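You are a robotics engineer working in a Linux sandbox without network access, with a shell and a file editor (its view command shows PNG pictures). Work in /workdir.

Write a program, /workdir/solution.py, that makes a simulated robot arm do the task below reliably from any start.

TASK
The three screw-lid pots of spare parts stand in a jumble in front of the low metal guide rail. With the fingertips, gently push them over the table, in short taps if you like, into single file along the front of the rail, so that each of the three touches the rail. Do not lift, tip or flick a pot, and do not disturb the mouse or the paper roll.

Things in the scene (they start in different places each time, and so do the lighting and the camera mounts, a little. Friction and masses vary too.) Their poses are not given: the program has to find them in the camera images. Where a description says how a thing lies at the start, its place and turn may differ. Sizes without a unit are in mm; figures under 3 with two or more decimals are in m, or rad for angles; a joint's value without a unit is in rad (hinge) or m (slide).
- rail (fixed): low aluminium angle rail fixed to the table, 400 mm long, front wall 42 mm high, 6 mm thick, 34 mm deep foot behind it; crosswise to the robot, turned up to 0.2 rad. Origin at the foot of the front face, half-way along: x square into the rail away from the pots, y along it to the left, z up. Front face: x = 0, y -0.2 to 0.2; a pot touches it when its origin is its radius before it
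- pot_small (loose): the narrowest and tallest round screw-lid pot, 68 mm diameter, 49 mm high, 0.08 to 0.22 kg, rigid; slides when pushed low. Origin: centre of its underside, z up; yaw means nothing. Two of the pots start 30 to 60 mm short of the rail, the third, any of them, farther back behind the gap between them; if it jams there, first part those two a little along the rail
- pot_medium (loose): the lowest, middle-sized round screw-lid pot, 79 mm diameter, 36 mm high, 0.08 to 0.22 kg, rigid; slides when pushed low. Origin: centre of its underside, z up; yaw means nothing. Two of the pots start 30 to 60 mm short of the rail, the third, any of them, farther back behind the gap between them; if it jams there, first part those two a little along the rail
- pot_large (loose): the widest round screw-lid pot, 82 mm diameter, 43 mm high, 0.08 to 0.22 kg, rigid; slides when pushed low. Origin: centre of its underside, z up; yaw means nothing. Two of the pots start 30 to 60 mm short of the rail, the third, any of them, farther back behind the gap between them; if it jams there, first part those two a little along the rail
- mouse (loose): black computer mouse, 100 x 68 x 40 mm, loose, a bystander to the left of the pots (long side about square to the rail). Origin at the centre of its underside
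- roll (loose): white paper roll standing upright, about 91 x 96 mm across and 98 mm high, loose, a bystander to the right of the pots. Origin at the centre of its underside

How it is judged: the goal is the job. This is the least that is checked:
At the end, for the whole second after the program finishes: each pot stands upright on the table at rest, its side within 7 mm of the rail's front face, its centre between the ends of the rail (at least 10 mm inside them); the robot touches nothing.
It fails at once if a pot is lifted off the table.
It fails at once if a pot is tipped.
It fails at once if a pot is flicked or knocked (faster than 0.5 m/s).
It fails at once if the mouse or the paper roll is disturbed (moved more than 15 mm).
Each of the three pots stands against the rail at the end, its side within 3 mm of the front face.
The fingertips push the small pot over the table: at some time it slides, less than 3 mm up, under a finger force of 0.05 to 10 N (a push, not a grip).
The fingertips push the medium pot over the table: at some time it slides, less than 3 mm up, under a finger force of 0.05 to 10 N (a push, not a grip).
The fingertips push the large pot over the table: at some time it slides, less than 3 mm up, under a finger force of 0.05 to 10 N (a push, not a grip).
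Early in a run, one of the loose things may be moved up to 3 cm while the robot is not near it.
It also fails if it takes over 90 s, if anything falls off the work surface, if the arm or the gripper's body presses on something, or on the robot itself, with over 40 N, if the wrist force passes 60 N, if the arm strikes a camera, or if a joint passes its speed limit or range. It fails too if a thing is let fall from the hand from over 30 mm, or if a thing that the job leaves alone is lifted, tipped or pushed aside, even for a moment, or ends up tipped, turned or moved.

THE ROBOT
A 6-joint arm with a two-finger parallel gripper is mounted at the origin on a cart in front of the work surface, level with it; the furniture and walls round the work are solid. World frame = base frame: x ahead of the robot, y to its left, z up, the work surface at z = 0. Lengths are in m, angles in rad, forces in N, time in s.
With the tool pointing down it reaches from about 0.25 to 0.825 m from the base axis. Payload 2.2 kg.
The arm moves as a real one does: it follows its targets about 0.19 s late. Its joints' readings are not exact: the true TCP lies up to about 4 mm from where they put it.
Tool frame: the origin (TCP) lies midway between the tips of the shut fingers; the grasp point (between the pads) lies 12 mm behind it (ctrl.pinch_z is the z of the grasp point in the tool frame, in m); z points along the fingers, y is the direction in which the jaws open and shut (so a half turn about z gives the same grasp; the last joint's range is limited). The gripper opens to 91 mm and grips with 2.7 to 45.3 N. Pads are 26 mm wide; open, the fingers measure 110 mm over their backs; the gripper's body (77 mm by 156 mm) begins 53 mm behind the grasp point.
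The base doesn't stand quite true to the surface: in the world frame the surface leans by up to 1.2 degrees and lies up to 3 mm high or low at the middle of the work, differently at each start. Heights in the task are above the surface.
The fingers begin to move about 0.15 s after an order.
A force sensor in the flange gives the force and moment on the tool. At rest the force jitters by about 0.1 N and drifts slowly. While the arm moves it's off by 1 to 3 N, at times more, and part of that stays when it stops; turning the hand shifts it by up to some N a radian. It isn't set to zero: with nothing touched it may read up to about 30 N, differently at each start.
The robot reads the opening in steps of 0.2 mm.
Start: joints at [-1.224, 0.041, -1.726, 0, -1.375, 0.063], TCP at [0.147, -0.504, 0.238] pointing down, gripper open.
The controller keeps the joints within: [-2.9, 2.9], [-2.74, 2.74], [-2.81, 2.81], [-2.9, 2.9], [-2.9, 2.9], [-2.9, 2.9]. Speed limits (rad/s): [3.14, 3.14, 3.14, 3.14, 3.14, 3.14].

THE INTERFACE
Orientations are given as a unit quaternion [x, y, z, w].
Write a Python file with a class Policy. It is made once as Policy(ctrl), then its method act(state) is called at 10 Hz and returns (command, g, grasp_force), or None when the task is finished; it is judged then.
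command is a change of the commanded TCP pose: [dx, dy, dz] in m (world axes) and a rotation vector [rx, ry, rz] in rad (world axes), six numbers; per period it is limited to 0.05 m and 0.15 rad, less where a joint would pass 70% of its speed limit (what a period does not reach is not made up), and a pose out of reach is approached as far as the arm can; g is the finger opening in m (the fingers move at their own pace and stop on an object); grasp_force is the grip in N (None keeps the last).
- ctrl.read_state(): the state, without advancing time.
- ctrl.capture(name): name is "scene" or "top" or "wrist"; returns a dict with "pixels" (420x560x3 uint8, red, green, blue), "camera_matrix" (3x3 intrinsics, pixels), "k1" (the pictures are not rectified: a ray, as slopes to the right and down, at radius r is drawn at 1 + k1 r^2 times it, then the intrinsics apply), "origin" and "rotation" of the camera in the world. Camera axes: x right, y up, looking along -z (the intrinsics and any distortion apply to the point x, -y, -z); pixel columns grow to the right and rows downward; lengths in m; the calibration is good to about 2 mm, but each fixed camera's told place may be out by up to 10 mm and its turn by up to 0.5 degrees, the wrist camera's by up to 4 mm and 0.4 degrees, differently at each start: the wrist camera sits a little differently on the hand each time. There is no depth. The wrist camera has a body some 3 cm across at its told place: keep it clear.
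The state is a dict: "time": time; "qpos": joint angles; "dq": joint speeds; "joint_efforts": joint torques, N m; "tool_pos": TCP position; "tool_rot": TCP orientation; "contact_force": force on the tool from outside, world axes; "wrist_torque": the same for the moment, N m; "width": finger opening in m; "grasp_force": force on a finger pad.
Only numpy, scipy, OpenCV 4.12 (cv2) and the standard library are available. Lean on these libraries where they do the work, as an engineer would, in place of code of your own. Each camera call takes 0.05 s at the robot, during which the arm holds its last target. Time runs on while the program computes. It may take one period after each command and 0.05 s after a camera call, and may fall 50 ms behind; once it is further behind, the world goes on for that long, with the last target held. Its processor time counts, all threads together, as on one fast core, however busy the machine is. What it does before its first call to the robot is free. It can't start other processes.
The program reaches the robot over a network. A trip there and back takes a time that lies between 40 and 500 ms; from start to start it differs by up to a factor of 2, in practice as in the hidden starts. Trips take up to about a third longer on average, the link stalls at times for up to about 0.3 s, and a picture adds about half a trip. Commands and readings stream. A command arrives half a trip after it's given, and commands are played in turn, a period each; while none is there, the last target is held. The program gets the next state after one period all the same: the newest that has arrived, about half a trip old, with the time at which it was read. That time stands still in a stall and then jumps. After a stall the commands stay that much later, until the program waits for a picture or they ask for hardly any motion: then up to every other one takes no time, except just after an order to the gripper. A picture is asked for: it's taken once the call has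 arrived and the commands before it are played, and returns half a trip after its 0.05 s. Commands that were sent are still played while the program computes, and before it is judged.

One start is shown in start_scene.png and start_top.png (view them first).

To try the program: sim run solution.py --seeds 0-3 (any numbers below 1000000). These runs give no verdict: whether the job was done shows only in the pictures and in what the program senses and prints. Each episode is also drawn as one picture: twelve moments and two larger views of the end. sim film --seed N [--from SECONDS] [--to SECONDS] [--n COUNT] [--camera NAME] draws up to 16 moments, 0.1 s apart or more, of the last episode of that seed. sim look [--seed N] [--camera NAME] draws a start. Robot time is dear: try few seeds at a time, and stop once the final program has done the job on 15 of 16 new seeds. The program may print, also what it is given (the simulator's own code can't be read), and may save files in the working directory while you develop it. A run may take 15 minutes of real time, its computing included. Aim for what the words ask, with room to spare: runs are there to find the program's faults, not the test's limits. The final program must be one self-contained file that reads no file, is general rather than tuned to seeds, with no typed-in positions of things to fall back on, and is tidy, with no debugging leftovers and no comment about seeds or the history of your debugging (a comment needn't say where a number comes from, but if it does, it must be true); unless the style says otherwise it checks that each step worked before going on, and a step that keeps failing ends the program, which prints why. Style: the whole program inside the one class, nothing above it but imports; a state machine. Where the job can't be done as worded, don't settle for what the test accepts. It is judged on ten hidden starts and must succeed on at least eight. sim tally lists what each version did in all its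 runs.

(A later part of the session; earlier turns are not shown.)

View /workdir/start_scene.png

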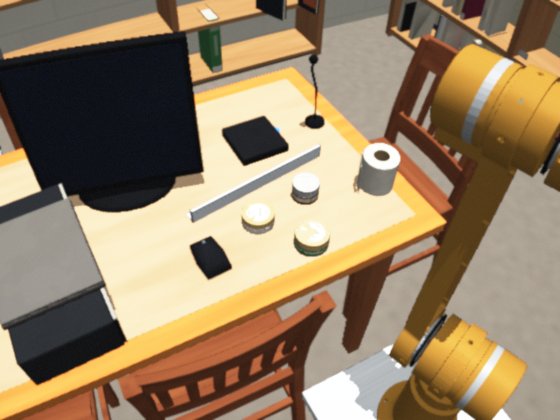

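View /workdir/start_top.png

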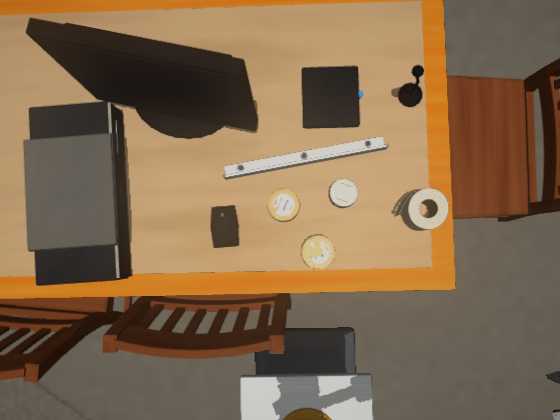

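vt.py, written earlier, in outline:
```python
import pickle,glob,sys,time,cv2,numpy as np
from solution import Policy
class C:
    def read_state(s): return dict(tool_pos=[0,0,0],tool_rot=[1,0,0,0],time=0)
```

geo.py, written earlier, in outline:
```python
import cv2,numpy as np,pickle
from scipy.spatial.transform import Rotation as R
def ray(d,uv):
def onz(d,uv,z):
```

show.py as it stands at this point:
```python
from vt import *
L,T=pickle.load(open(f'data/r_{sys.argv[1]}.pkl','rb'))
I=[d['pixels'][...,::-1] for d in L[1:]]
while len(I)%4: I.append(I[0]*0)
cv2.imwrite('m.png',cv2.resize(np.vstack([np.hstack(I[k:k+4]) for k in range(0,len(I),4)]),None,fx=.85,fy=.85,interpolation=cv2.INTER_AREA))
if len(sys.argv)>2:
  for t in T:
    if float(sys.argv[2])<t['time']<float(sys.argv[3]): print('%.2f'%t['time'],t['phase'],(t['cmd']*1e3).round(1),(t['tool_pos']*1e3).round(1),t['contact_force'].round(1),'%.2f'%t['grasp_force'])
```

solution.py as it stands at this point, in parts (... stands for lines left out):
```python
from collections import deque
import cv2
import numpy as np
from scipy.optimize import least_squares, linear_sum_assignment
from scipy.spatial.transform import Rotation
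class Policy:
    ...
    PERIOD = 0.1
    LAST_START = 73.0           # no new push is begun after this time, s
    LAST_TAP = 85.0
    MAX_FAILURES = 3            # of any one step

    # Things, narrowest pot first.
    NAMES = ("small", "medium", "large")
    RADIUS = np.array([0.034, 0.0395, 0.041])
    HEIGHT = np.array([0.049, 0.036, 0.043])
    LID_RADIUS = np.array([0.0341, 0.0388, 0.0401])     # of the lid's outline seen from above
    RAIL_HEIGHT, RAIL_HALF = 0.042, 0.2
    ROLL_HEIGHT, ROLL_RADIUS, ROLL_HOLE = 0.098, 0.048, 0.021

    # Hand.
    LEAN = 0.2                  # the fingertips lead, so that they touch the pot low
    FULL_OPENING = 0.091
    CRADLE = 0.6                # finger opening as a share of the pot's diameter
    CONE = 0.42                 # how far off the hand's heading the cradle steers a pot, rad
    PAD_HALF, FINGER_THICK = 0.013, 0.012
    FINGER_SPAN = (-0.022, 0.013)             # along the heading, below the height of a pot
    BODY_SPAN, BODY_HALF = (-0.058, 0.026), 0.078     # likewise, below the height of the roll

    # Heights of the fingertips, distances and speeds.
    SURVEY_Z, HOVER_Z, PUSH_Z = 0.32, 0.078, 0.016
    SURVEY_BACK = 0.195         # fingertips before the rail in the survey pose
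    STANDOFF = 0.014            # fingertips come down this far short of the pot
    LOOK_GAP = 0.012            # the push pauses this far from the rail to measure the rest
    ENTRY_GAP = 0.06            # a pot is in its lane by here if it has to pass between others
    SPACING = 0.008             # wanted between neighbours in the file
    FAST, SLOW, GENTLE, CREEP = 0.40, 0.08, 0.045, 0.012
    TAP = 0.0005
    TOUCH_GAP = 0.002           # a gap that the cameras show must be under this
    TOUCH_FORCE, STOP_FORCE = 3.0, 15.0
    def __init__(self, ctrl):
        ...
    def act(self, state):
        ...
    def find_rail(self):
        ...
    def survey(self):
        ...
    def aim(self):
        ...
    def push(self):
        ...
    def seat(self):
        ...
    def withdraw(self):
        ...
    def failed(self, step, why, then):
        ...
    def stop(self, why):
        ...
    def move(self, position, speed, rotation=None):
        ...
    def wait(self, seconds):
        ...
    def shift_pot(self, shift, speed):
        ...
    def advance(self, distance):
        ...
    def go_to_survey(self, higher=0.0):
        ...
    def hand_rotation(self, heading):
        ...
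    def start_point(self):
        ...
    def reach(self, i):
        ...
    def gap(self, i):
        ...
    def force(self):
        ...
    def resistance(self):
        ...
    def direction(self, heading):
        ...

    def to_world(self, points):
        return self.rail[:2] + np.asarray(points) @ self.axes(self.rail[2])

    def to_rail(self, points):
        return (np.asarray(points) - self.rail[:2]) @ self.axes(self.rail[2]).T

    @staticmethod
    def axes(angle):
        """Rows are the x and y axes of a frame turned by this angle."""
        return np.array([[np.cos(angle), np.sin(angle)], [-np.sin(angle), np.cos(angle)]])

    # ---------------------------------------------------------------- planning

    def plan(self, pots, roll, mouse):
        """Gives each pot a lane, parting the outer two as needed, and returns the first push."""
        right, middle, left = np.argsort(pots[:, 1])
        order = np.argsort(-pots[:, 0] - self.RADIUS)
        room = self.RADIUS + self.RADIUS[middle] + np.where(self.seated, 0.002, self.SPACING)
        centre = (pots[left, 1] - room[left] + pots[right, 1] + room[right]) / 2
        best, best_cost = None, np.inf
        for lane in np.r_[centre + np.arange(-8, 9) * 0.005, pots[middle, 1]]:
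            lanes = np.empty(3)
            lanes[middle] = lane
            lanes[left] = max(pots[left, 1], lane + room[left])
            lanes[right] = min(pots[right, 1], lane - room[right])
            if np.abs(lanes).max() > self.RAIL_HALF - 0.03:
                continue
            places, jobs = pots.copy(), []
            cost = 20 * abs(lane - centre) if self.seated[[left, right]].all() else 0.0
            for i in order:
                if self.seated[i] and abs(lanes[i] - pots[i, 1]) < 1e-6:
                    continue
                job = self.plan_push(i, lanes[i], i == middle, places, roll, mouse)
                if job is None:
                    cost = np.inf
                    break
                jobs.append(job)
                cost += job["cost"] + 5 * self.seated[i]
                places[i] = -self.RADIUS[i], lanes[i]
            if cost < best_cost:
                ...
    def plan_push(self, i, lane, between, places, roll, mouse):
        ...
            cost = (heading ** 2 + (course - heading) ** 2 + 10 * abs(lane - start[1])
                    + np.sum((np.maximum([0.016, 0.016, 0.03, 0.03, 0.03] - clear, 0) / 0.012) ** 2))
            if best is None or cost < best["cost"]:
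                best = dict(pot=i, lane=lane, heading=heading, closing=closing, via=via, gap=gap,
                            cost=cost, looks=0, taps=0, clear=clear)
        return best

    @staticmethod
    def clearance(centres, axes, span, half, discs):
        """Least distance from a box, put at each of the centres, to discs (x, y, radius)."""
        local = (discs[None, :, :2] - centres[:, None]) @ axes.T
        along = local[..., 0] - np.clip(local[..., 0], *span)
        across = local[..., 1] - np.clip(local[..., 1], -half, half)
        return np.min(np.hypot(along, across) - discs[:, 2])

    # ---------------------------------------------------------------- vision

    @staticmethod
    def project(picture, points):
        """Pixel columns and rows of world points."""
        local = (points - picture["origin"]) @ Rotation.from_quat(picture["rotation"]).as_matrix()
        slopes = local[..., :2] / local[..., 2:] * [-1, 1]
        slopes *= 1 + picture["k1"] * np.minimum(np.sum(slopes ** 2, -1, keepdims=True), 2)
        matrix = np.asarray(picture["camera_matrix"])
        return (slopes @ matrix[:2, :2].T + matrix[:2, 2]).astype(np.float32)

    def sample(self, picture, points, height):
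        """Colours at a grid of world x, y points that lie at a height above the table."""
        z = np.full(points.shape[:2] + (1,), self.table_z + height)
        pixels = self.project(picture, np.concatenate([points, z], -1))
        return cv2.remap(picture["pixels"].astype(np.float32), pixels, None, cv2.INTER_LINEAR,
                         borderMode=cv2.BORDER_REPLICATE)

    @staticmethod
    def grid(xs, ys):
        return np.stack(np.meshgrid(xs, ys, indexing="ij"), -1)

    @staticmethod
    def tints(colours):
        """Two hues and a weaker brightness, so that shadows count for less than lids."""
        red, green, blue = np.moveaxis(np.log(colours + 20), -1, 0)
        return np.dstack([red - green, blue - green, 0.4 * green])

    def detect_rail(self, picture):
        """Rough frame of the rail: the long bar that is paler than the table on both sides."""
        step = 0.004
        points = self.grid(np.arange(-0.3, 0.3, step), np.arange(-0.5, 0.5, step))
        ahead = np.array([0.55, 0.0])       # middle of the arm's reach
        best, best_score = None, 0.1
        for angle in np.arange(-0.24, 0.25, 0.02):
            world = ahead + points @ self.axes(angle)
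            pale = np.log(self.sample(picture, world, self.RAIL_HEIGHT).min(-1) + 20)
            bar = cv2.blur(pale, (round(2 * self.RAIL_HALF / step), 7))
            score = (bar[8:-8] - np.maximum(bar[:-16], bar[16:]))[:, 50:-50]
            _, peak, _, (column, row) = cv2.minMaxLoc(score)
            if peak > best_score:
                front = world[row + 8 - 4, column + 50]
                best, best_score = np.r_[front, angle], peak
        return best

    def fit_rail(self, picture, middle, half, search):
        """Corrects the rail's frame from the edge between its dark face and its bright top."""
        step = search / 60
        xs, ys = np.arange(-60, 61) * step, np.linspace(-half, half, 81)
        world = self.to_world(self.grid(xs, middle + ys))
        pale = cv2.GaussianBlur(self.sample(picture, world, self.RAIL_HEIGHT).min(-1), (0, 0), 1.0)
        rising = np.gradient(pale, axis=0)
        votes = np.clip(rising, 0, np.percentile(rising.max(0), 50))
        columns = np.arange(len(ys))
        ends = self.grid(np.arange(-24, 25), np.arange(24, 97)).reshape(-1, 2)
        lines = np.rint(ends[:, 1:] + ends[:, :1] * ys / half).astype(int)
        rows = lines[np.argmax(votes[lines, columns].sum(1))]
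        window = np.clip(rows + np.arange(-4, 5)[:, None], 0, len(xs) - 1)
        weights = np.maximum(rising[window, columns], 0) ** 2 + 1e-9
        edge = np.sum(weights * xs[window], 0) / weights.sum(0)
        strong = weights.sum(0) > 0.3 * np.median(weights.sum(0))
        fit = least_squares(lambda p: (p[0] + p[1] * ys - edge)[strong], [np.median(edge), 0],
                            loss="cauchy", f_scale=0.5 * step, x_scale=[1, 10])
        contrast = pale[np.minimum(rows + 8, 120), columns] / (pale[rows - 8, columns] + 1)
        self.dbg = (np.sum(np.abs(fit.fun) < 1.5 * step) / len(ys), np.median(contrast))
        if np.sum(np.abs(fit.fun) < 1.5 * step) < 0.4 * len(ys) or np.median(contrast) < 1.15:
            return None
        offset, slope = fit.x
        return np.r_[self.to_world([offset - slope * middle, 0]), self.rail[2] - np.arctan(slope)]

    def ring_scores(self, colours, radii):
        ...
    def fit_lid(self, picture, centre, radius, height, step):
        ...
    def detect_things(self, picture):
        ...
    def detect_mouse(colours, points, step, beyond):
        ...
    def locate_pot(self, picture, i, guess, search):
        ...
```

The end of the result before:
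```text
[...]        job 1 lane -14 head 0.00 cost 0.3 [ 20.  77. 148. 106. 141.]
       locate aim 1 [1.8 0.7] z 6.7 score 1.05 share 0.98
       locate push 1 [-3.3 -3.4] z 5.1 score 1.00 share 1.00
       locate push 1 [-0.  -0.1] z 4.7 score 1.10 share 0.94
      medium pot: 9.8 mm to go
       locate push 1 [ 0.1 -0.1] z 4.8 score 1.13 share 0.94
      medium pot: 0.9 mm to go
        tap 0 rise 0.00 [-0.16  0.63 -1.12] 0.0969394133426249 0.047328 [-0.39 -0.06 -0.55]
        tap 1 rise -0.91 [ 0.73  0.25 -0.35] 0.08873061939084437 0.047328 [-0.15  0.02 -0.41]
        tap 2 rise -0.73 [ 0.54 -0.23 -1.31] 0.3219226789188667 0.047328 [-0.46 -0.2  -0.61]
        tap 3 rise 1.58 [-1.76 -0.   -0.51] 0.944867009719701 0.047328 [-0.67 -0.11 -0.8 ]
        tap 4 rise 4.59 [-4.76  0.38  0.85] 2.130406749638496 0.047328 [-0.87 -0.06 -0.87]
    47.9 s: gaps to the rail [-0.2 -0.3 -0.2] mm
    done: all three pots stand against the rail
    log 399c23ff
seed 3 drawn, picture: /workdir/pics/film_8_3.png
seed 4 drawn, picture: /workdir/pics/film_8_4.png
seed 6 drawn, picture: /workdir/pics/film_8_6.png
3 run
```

```bash
cd /workdir; cat > cal.py <<'E'
from vt import *
from scipy.spatial.transform import Rotation as R
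for f in sorted(glob.glob('data/r_*')):
    L,T=pickle.load(open(f,'rb')); P=Policy(C()); out={}
    for d in L:
        if d['phase'] in('aim','push'):
            i=d['job']['pot']; P.table_z=d['table_z']; P.rail=d['rail']
            p=P.locate_pot(d,i,d['pots'][i],.012); lid=P.dbg3[1]
            ang=lid[2]/(d['origin'][2]-d['table_z']-P.HEIGHT[i])
            Rt=R.from_quat(d['state']['tool_rot']); fw=Rt.apply([1,0,0])[:2]; fw/=np.linalg.norm(fw); e=p-d['state']['tool_pos'][:2]
            out.setdefault(i,[]).append((d['origin'][2],ang,e@fw-P.reach(i),e@[-fw[1],fw[0]]))
    for i,o in sorted(out.items()):
        o=np.array(o); a,b=o[0],o[1]; r=(a[0]-b[0])/(1/a[1]-1/b[1])
        print(f[7:15],i,'r %.1f lidz-H %.1f'%(r*1e3,(b[0]-r/b[1]-P.HEIGHT[i])*1e3),'cradle',(o[-1,2:]*1e3).round(1))
    tz=np.array([(t['tool_pos'][2],t['cmd'][2]) for t in T]); print('   min z',tz.min(0)*1e3,'min x',min(t['tool_pos'][0] for t in T if t['tool_pos'][2]<.05))
E
python3 cal.py; python3 -c "
from vt import *
from geo import *
L,T=pickle.load(open('data/r_a031643e.pkl','rb'))
cv2.imwrite('m.png',np.vstack([np.hstack([big(d) for d in L[-4:-2]]),np.hstack([big(d) for d in L[-2:]])])[::1])
L=pickle.load(open('data/p_163955.pkl','rb'))
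cv2.imwrite('m2.png',np.hstack([cv2.resize(L[0]['pixels'][260:400,120:340,::-1],None,fx=4,fy=4),cv2.resize(L[1]['pixels'][260:400,160:380,::-1],None,fx=4,fy=4)]))
"
```

View /workdir/m.png

View /workdir/m2.png

```text
01ac0cd9 0 r 33.6 lidz-H -1.3 cradle [-4.1  0.5]
01ac0cd9 1 r 39.4 lidz-H -2.2 cradle [-3.9  0.3]
01ac0cd9 2 r 40.2 lidz-H -1.1 cradle [-3.9  0.3]
   min z [4.9947 9.5661] min x 0.3889260634452271
399c23ff 0 r 33.5 lidz-H 3.8 cradle [-3.2 -3.8]
399c23ff 1 r 39.9 lidz-H 1.0 cradle [-2.6 -3.6]
399c23ff 2 r 39.8 lidz-H 5.7 cradle [-3.  -3.5]
   min z [11.8595 16.3496] min x 0.3624810415218687
9f8d2060 0 r 33.5 lidz-H -1.5 cradle [-1.2 -2.2]
9f8d2060 1 r 39.0 lidz-H -0.9 cradle [-0.9 -2.2]
9f8d2060 2 r 39.6 lidz-H 1.7 cradle [-1.  -2.3]
   min z [ 6.3654 10.9382] min x 0.4080993769866603
a031643e 0 r 32.4 lidz-H 4.0 cradle [-3.8 -2.8]
a031643e 1 r 38.2 lidz-H 3.0 cradle [-2.5 -2.6]
a031643e 2 r 39.5 lidz-H 3.7 cradle [-2.8 -2.5]
   min z [5.5727 9.8209] min x 0.40604749952157876
```

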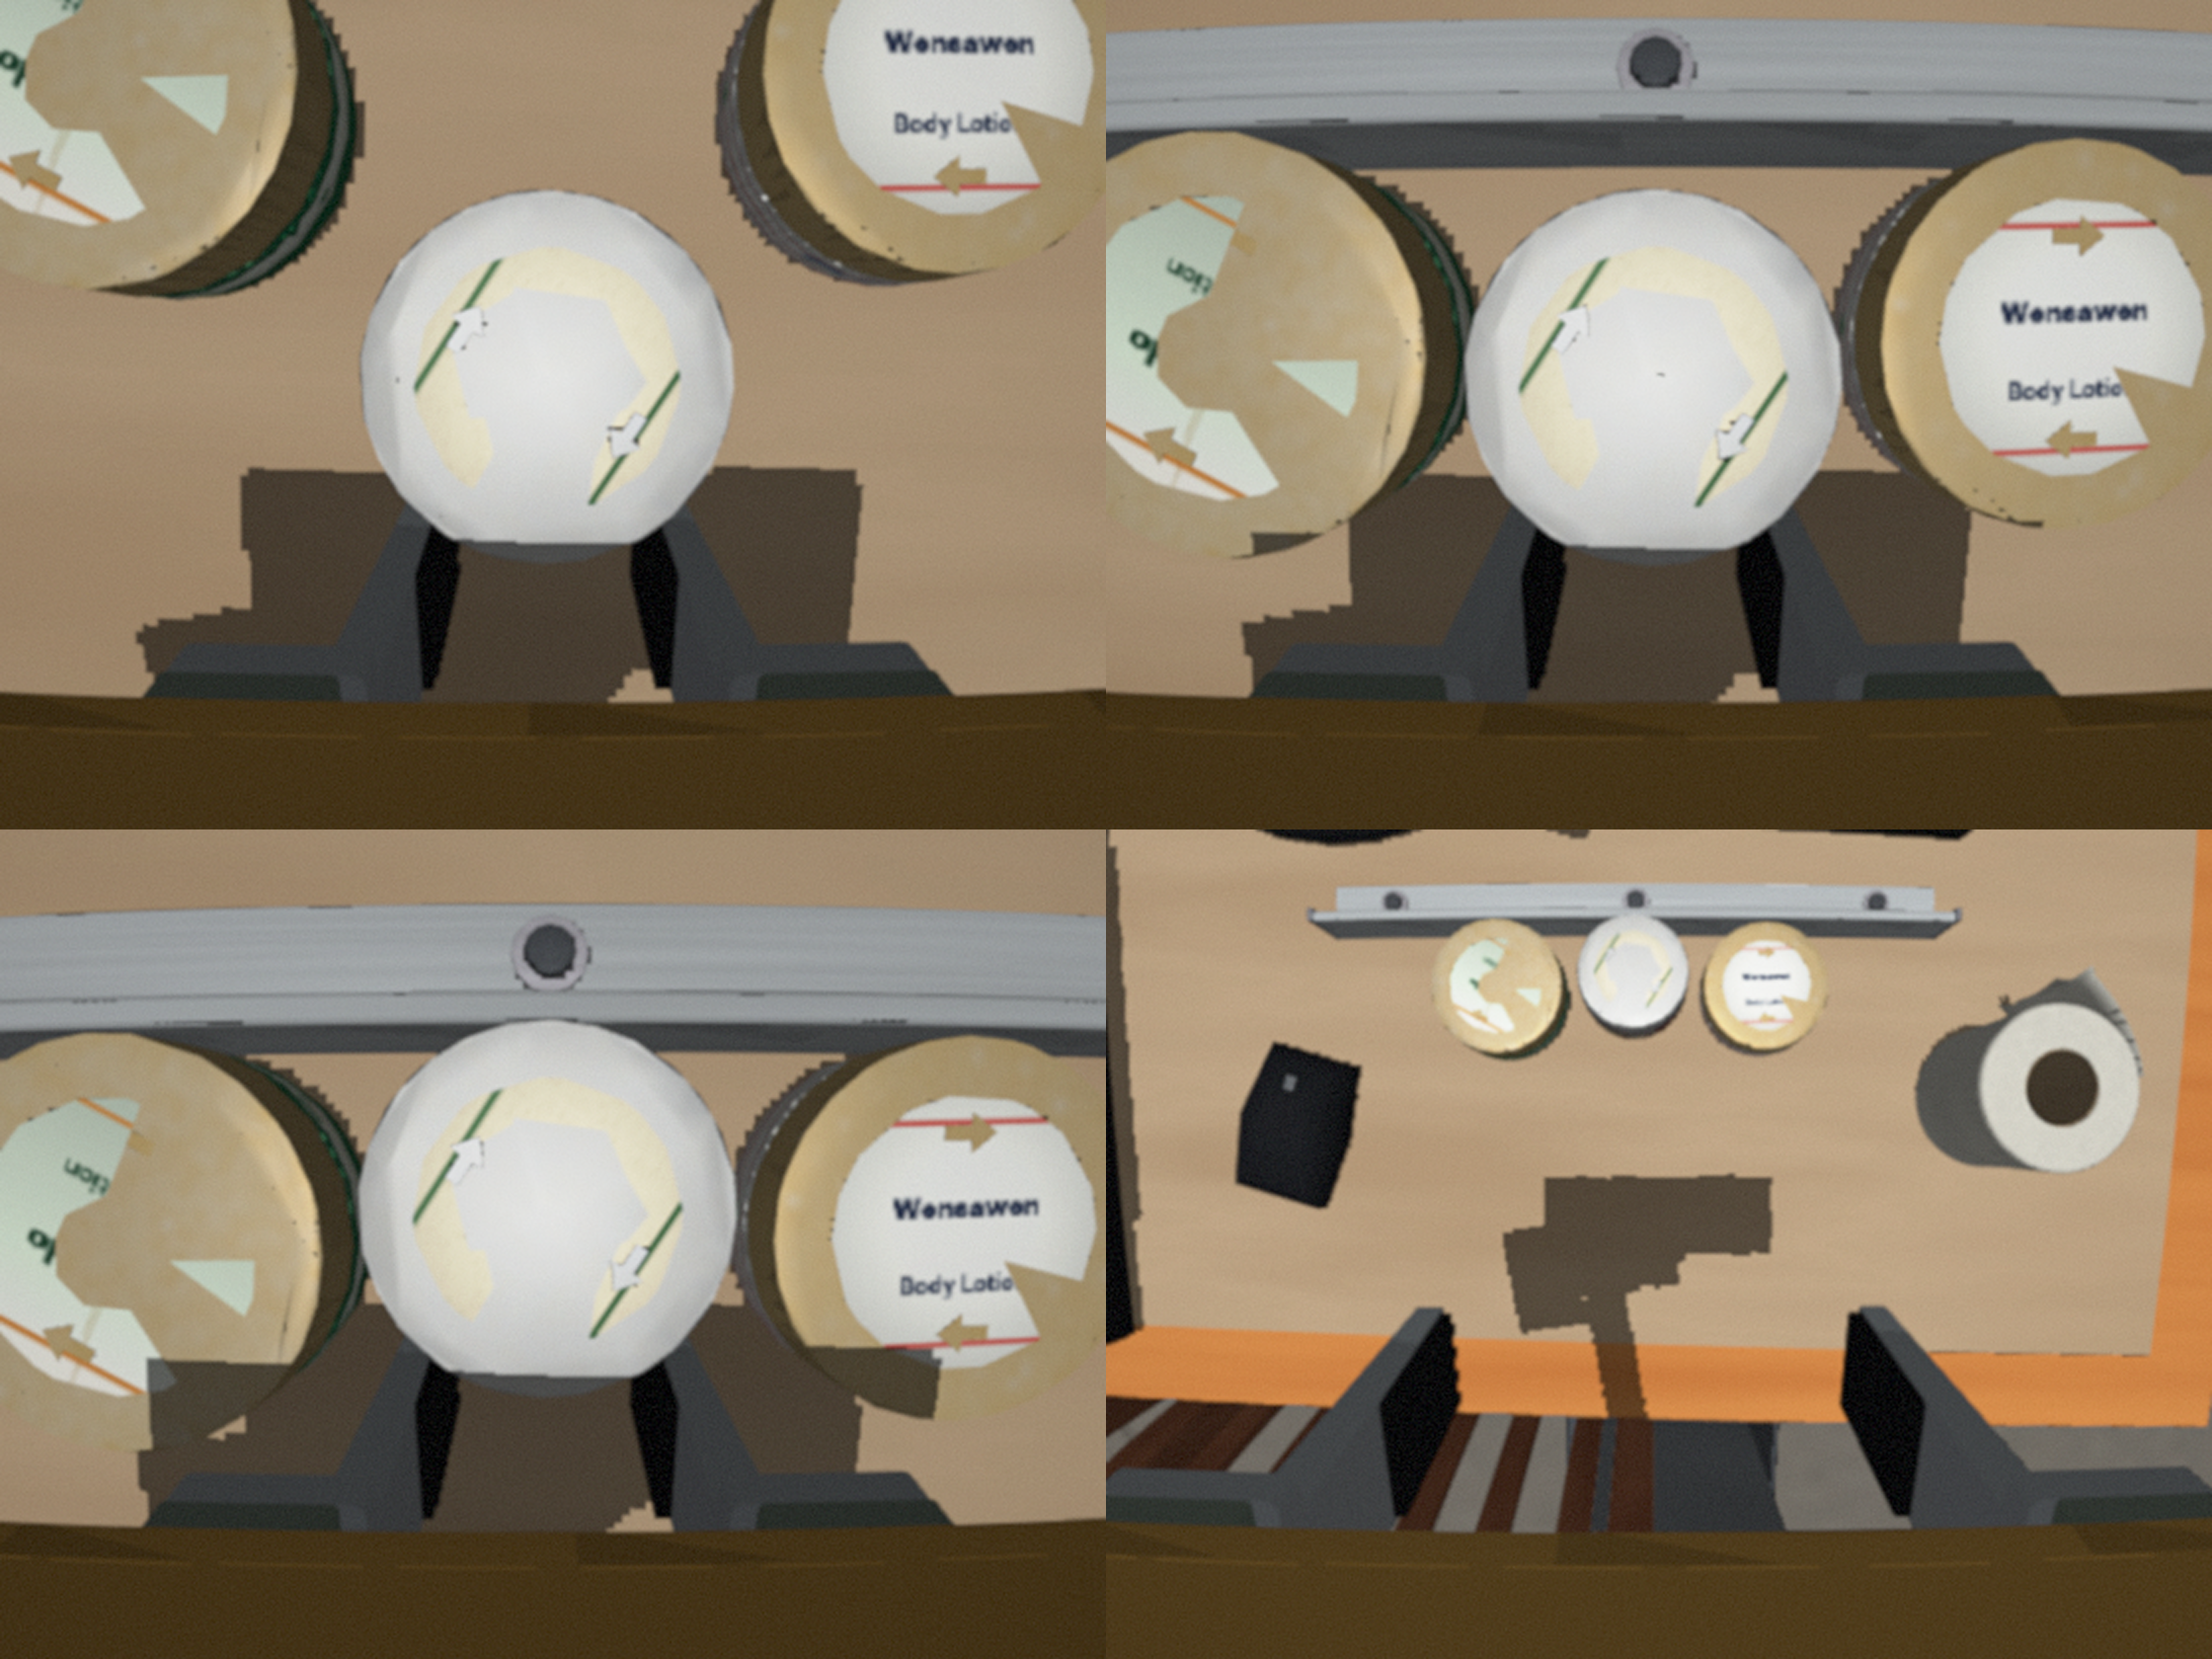

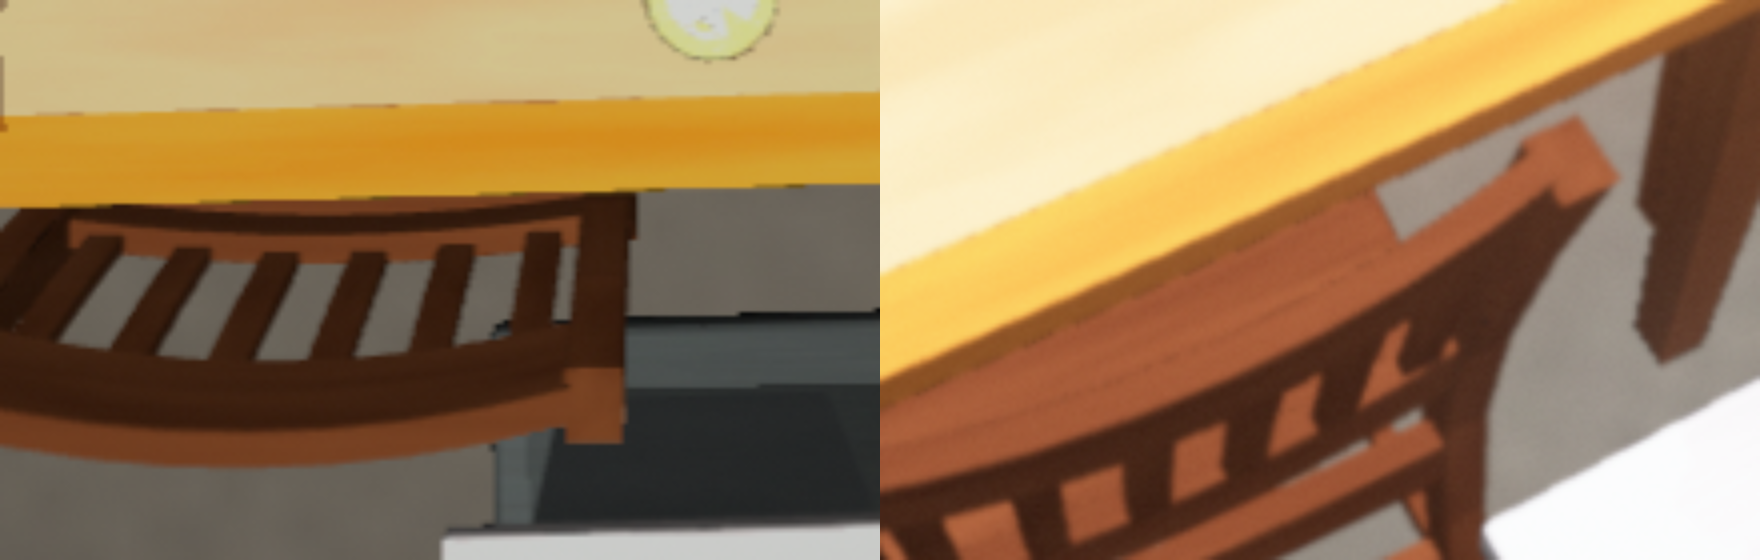

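```bash
cd /workdir; sed -i 's/\[0.0341, 0.0388, 0.0401\]/[0.0333, 0.0389, 0.0399]/; s/0.32, 0.078, 0.016/0.32, 0.078, 0.017/' solution.py; python3 -c "
from vt import *
from geo import *
L=pickle.load(open('data/p_163955.pkl','rb'))
print(tri(L[0],(276,352),L[1],(334.5,289.5)),tri(L[0],(262,352),L[1],(321,296)),tri(L[0],(275.5,370.5),L[1],(344.5,304.5)))
for f in sorted(glob.glob('data/r_*')):
    L,T=pickle.load(open(f,'rb')); print(L[2]['rail'],L[2]['pots'].tolist())
"
python3 show.py a031643e 33 36.5
cat > mc.py <<'E'
from vt import *
rng=np.random.default_rng(0); P=Policy(C()); res=[]; bad=0; multi=0
th=np.linspace(0,6.28,30)
for n in range(int(sys.argv[1])):
    l,m,r=rng.permutation(3); pots=np.zeros((3,2)); c=rng.uniform(-.012,.012)
    half=(P.RADIUS[l]+P.RADIUS[r]+2*P.RADIUS[m])/2+rng.uniform(-.012,.002)
    pots[l]=-P.RADIUS[l]-rng.uniform(.03,.06),c+half; pots[r]=-P.RADIUS[r]-rng.uniform(.03,.06),c-half; pots[m]=rng.uniform(-.235,-.21),c+rng.uniform(-.015,.015)
    roll=np.array([[rng.uniform(-.17,-.09),rng.uniform(-.25,-.225),.048]]); mc=np.array([rng.uniform(-.17,-.1),rng.uniform(.205,.235)])
    k=rng.integers(5); a=rng.uniform(0,6.28); d=.03*np.array([np.cos(a),np.sin(a)])
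    if k<3: pots[k]+=d
    elif k==3: roll[0,:2]+=d
    else: mc+=d
    mouse=np.c_[mc+np.c_[np.clip(.06*np.cos(th),-.05,.05),np.clip(.045*np.sin(th),-.034,.034)],np.full(30,.003)]
    P.seated[:]=False; p0=pots.copy(); js=[]
    while not P.seated.all() and len(js)<6:
        j=P.plan(pots,roll,mouse)
        if j is None: print('none',len(js),k,(p0*1e3).round().tolist(),roll*1e3); bad+=1; break
        js.append(j); i=j['pot']; pots[i]=-P.RADIUS[i],j['lane']+rng.normal(0,.0015); P.seated[i]=True
    else:
        multi+=len(js)>3
        res.append(np.r_[np.min([j['clear'] for j in js],0)*1e3,max(abs(j['heading']) for j in js),min(j['gap'] for j in js)*1e3])
print(bad,multi); print(np.percentile(res,[0,1,5,25,50,95,100],axis=0))
E
python3 mc.py 400
```

```text
(array([0.261, 0.051, 0.124]), array([0.26 , 0.05 , 0.124])) (array([0.262, 0.082, 0.123]), array([0.26 , 0.079, 0.123])) (array([0.223, 0.054, 0.129]), array([0.222, 0.052, 0.129]))
[0.6646 0.0028 0.1911] [[0.5665293530320376, 0.04822473124517325], [0.4465975041654984, -0.03856788347058436], [0.6003295942298466, -0.10023229667465253]]
[ 0.6524  0.0119 -0.0391] [[0.5685842343740536, -0.07009043649159552], [0.4203671645869971, 0.03244312143030823], [0.5810948001775434, 0.0844924808925637]]
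[ 0.6809 -0.0563 -0.1512] [[0.6119439135114486, 0.029587772450634146], [0.4664960052369052, -0.010370221364534332], [0.594476266661212, -0.11457128498173366]]
[0.6814 0.0653 0.0407] [[0.4623429143090737, 0.06585369281338513], [0.6052114003689743, -0.009136496408991182], [0.5842366049208241, 0.1415094728716773]]
33.29 push [408.2  64.2  77.3] [408.3  64.1  79.1] [2.1 0.7 0.2] 0.00
33.40 push [407.9  64.4  73.8] [408.2  64.1  79. ] [2.  0.3 0.2] 0.00
33.47 push [407.7  64.5  71.8] [408.2  64.1  79. ] [2.  0.1 0.3] 0.00
33.59 push [407.7  64.5  69.5] [408.2  64.1  78.6] [2.1 0.1 0.1] 0.00
33.70 push [407.7  64.5  63.4] [408.1  64.2  76.8] [ 2.   0.9 -0.1] 0.00
33.79 push [407.7  64.5  54.7] [407.7  64.2  74.3] [ 2.2  0.3 -0.4] 0.00
33.89 push [407.7  64.5  44.8] [407.5  64.3  71.9] [1.2 0.4 0. ] 0.00
34.00 push [407.7  64.5  34.9] [407.7  64.4  68.7] [2.1 0.1 0.9] 0.00
34.10 push [407.7  64.5  26.3] [407.7  64.4  64.1] [ 2.7 -0.   0.3] 0.00
34.20 push [407.7  64.5  20.1] [407.7  64.4  57.6] [ 2.3 -0.8  0.5] 0.00
34.30 push [407.7  64.5  17.8] [407.7  64.4  49.5] [ 3.2 -0.4  0.3] 0.00
34.40 push [407.7  64.5  17. ] [407.5  64.3  40.2] [ 1.1 -0.5 -0.4] 0.00
34.49 push [407.7  64.5  15. ] [407.3  64.3  31.9] [ 2.1 -0.1 -0.9] 0.00
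34.59 push [407.7  64.5  12.6] [407.1  64.2  24.5] [ 1.5  0.5 -0.6] 0.00
34.69 push [407.7  64.5  10.7] [407.1  64.2  19.9] [ 2.3 -0.2  0. ] 0.00
34.80 push [407.7  64.5   9.8] [407.4  64.3  17.6] [1.9 0.7 0.2] 0.00
34.88 push [409.1  64.5   9.8] [407.6  64.4  16.4] [1.5 0.  0.1] 0.00
34.99 push [412.6  64.7   9.8] [407.7  64.4  14. ] [ 2.2 -0.  -0.3] 0.00
35.08 push [416.7  64.8   9.8] [407.5  64.4  12.2] [ 1.3  0.5 -0. ] 0.00
35.16 push [420.2  65.    9.8] [407.4  64.4  10.8] [1.2 0.2 0.1] 0.00
35.27 push [421.7  65.    9.8] [407.3  64.3   9.2] [ 1.4  0.2 -0.3] 0.00
35.39 push [422.1  65.1   9.8] [406.   64.    6.3] [1.  0.5 0.4] 0.00
35.46 push [423.4  65.1   9.8] [407.2  64.3   5.6] [ 0.9  0.7 -0.3] 0.00
35.60 push [425.4  65.1   9.8] [415.1  65.1   7.6] [ 1.6 -0.4 -0.1] 0.00
35.70 push [428.1  65.2   9.8] [418.8  65.1   8.5] [ 2.2 -0.2  1. ] 0.00
35.78 push [431.5  65.2   9.8] [420.4  64.9   8.9] [ 2.  -0.2  0.2] 0.00
35.89 push [435.4  65.3   9.8] [422.   64.6   9.2] [ 1.6  0.1 -0.2] 0.00
36.00 push [439.9  65.4   9.8] [423.9  64.5   9.3] [ 1.9  0.8 -0.1] 0.12
36.10 push [444.8  65.5   9.8] [426.2  64.7   9.4] [1.7 1.1 0.1] 0.12
36.19 push [450.2  65.6   9.8] [429.2  64.9   9.5] [1.4 1.1 0. ] 0.11
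36.30 push [455.8  65.7   9.8] [433.1  65.    9.5] [1.9 0.6 0.3] 0.12
36.40 push [461.8  65.8   9.8] [437.3  65.1   9.5] [ 1.2 -0.3 -0.5] 0.12
36.48 push [467.9  65.9   9.8] [441.1  65.2   9.5] [ 1.3 -0.8  0.8] 0.14
none 0 1 [[-92.0, -64.0], [-111.0, 56.0], [-212.0, 17.0]] [[-144.1622 -227.1843   48.    ]]
none 0 1 [[-69.0, 66.0], [-186.0, -39.0], [-87.0, -88.0]] [[-139.8477 -237.2955   48.    ]]
none 0 1 [[-64.0, 63.0], [-185.0, -28.0], [-98.0, -77.0]] [[-115.2345 -237.7053   48.    ]]
none 0 2 [[-74.0, 58.0], [-212.0, -7.0], [-111.0, -56.0]] [[-119.6481 -228.0123   48.    ]]
none 0 0 [[-112.0, -45.0], [-220.0, -7.0], [-81.0, 74.0]] [[ -92.4861 -225.0021   48.    ]]
none 1 0 [[-111.0, 41.0], [-70.0, -78.0], [-219.0, -0.0]] [[ -97.7509 -247.3783   48.    ]]
6 0
[[  2.6529  27.134   27.8054   8.1687  23.5383   0.       0.4518]
 [  5.2692  34.4172  32.0544  15.346   28.7362   0.       8.1442]
 [  9.9839  45.8349  45.035   24.9088  37.3306   0.14    19.7661]
 [ 13.5832  55.3486  59.0362  31.1448  54.1882   0.28    32.5337]
 [ 17.0645  62.0253  69.686   39.5098  64.4573   0.28    37.3008]
 [ 22.1888  67.2     85.99    69.4377  86.6589   0.7     54.3288]
 [ 32.2304  67.2    108.1688  87.8423 108.883    1.12    59.5904]]
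```

```bash
cd /workdir; for s in $(seq 10 29); do sim look --seed $s --camera top; done > looks.txt; python3 - <<'E'
from vt import *
F=[l.split()[-1] for l in open('looks.txt')]
I=[cv2.imread(f) for f in F]
d=dict(pickle.load(open('data/p_163955.pkl','rb'))[0]); P=Policy(C())
for im in I:
    d['pixels']=im[...,::-1].copy(); r=P.detect_rail(d); P.rail=r
    for u in P.project(d,np.c_[P.to_world(np.c_[np.zeros(9),np.linspace(-.2,.2,9)]),np.full(9,.042)]): cv2.circle(im,tuple(np.int32(u+.5)),1,(0,0,255),-1)
I=[cv2.resize(i[100:320,170:470],None,fx=1.3,fy=1.3) for i in I]
cv2.imwrite('m.png',np.vstack([np.hstack(I[k:k+5]) for k in range(0,20,5)]))
for f in sorted(glob.glob('data/r_*')):
    L,T=pickle.load(open(f,'rb')); o=[]
    for a,d in zip(L,L[1:]):
        if d['phase']=='aim': print('  aim dq %.3f'%abs(d['state']['dq']).max(),end='')
        if d['phase']=='push':
            i=d['job']['pot']; P.table_z=d['table_z']; P.rail=d['rail']; P.pots=d['pots'].copy()
            P.pots[i]=P.locate_pot(d,i,d['pots'][i],.012); g=P.gap(i)
            if .006<g<.024:
                r=P.fit_rail(d,P.to_rail(P.pots[i])[1],.085,.012); da=r[2]-P.rail[2]; P.rail=r; o.append(((g-P.gap(i))*1e3,da,*P.dbg))
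    print();print(np.array(o))
E
```

View /workdir/m.png

```text
  aim dq 0.004  aim dq 0.005  aim dq 0.005
[[-0.0368  0.0008  0.6914  2.2348]
 [-0.2678  0.0007  1.      2.2217]
 [ 1.8814  0.0005  0.9012  2.1663]]
  aim dq 0.018  aim dq 0.006  aim dq 0.005
[[ 0.7465  0.0007  1.      3.2702]
 [-0.1913  0.0004  1.      3.324 ]
 [ 2.0979  0.0005  0.9259  3.1551]]
  aim dq 0.005  aim dq 0.007  aim dq 0.006
[[ 0.8973  0.0007  0.9506  3.0123]
 [-0.4052  0.002   1.      2.8667]
 [ 2.0039  0.0011  0.9012  2.7962]]
  aim dq 0.004  aim dq 0.005  aim dq 0.003
[[-0.2579  0.0016  0.9136  2.3653]
 [ 0.2219  0.0005  0.9259  2.3039]
 [-1.2283  0.0005  0.9877  2.3441]]
```

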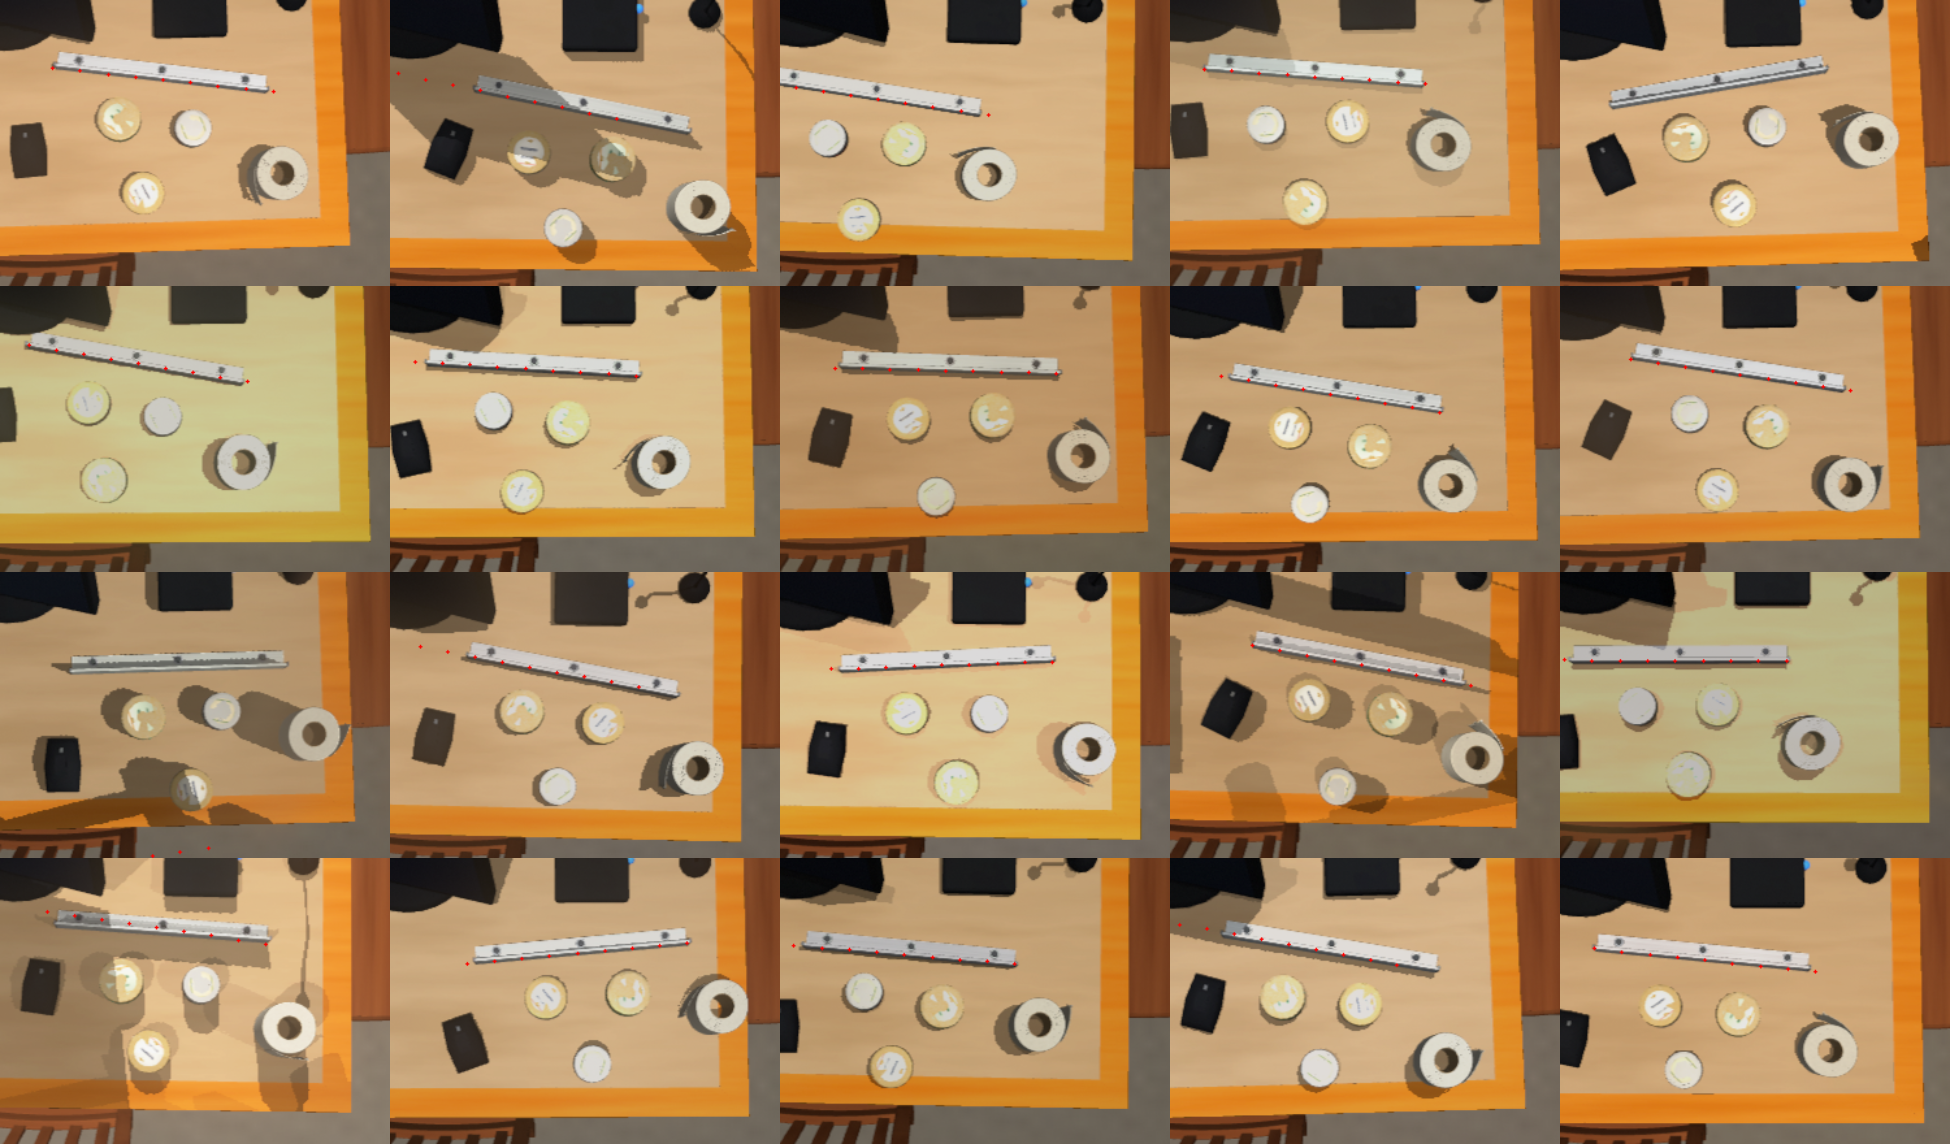

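```bash
cd /workdir; python3 - <<'E'
s=open('solution.py').read()
a=s.index("    def detect_rail("); b=s.index("    def fit_rail(")
s=s[:a]+'''    @staticmethod
    def greyness(colours):
        """Higher on metal than on wood, in light and in shade alike."""
        return np.log((colours[..., 2] + 5) / (colours[..., 0] + 5))

    def detect_rail(self, picture):
        """Rough frame of the rail: the long bar that is greyer than the table on both sides."""
        step = 0.004
        points = self.grid(np.arange(-0.2, 0.3, step), np.arange(-0.45, 0.45, step))
        ahead = np.array([0.55, 0.0])       # middle of the arm's reach
        half = round(self.RAIL_HALF / step)
        best, best_score = None, 0.5
        for angle in np.arange(-0.24, 0.25, 0.02):
            world = ahead + points @ self.axes(angle)
            colours = self.sample(picture, world, self.RAIL_HEIGHT / 2)
            brightness = colours.max(-1)
            black = brightness < 0.35 * np.percentile(brightness, 75)
            grey = cv2.blur(np.where(black, np.float32(-0.6), self.greyness(colours)), (1, 7))
            bar = np.clip((grey[9:-9] - np.maximum(grey[:-18], grey[18:])) / 0.12, 0, None)
            score = cv2.blur(np.tanh(bar), (2 * half + 1, 1))[:, half:-half]
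            _, peak, _, (column, row) = cv2.minMaxLoc(score)
            if peak > best_score:
                front = world[row + 9 - 5, column + half]
                best, best_score = np.r_[front, angle], peak
        self.dbg0 = best_score
        return best

'''+s[b:]
open('solution.py','w').write(s)
E
cat > tr.py <<'E'
from vt import *
F=[l.split()[-1] for l in open('looks.txt')]+[f'pics/look_{i}.png' for i in range(1,6)]
I=[cv2.imread(f) for f in F]
d=dict(pickle.load(open('data/p_163955.pkl','rb'))[0]); P=Policy(C())
for im in I:
    d['pixels']=im[...,::-1].copy(); r=P.detect_rail(d); P.rail=r; print(r,P.dbg0)
    for u in P.project(d,np.c_[P.to_world(np.c_[np.zeros(9),np.linspace(-.2,.2,9)]),np.full(9,.042)]): cv2.circle(im,tuple(np.int32(u+.5)),1,(0,0,255),-1)
I=[cv2.resize(i[110:210,150:450],None,fx=1.3,fy=1.3) for i in I]
cv2.imwrite('m.png',np.vstack([np.hstack(I[k:k+5]) for k in range(0,25,5)]))
for f in sorted(glob.glob('data/r_*')):
    L,T=pickle.load(open(f,'rb'))
    for k in (1,4):
        d=L[k]; P.table_z=L[4]['table_z']; P.rail=L[4]['rail']; mid=P.to_rail(d['origin'][:2])[1]; P.rail=P.fit_rail(d,mid,.085,.012)
        xs=np.arange(-.02,.06,.00025); w=P.to_world(P.grid(xs,mid+np.linspace(-.1,.1,80)))
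        g=np.gradient(cv2.GaussianBlur(np.median(P.greyness(P.sample(d,w,0)),1)[:,None],(0,0),2)[:,0])
        print(k,'cam',P.to_rail(d['origin'][:2])[0].round(3),d['origin'][2].round(3),'foot %.1f back %.1f'%(xs[g.argmax()]*1e3,xs[g.argmin()]*1e3))
E
python3 tr.py
```

View /workdir/m.png

```text
[ 0.6832 -0.0033 -0.16  ] 0.9826388359069824
[ 0.6226 -0.0569 -0.24  ] 0.9946289658546448
[ 0.6519  0.1202 -0.2   ] 0.9772413372993469
[ 0.6855  0.0286 -0.1   ] 0.9951679706573486
[ 0.6634 -0.0022  0.14  ] 0.997797966003418
[ 0.6862  0.0479 -0.2   ] 0.9823665022850037
[ 0.6766  0.028  -0.08  ] 0.9728302955627441
[ 0.6729 -0.0214 -0.06  ] 0.9974493384361267
[ 0.6257 -0.0092 -0.2   ] 0.9836468696594238
[ 0.6656 -0.0353 -0.18  ] 0.9833952784538269
[ 0.646 -0.034 -0.   ] 0.9890599846839905
[ 0.635  -0.0415 -0.22  ] 0.9807204604148865
[ 0.6548 -0.0178  0.04  ] 0.9746538996696472
[ 0.6526 -0.0519 -0.24  ] 0.9842008352279663
[ 0.669   0.0733 -0.04  ] 0.9771085977554321
[ 0.6902 -0.0068 -0.12  ] 0.9836104512214661
[ 0.6526 -0.0619  0.04  ] 0.9889252781867981
[ 0.6492  0.0545 -0.12  ] 0.9827001690864563
[ 0.6563  0.0009 -0.2   ] 0.993641197681427
[ 0.6396  0.0338 -0.14  ] 0.9877179861068726
[ 0.693  -0.0073  0.16  ] 0.9972914457321167
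[ 0.6634 -0.0001 -0.16  ] 0.9876447916030884
[0.6959 0.0559 0.04  ] 0.9891937375068665
[ 0.6666 -0.0517 -0.18  ] 0.9931790828704834
[ 0.6863  0.0366 -0.1   ] 0.9736577272415161
1 cam -0.151 0.485 foot 0.3 back 34.5
4 cam -0.04 0.177 foot -0.2 back 34.3
1 cam -0.153 0.482 foot 1.0 back 34.8
4 cam -0.039 0.184 foot 0.0 back 34.5
1 cam -0.164 0.482 foot 1.5 back 35.5
4 cam -0.041 0.178 foot 0.3 back 34.8
1 cam -0.158 0.482 foot 2.5 back 36.8
4 cam -0.037 0.179 foot 1.5 back 36.5
```

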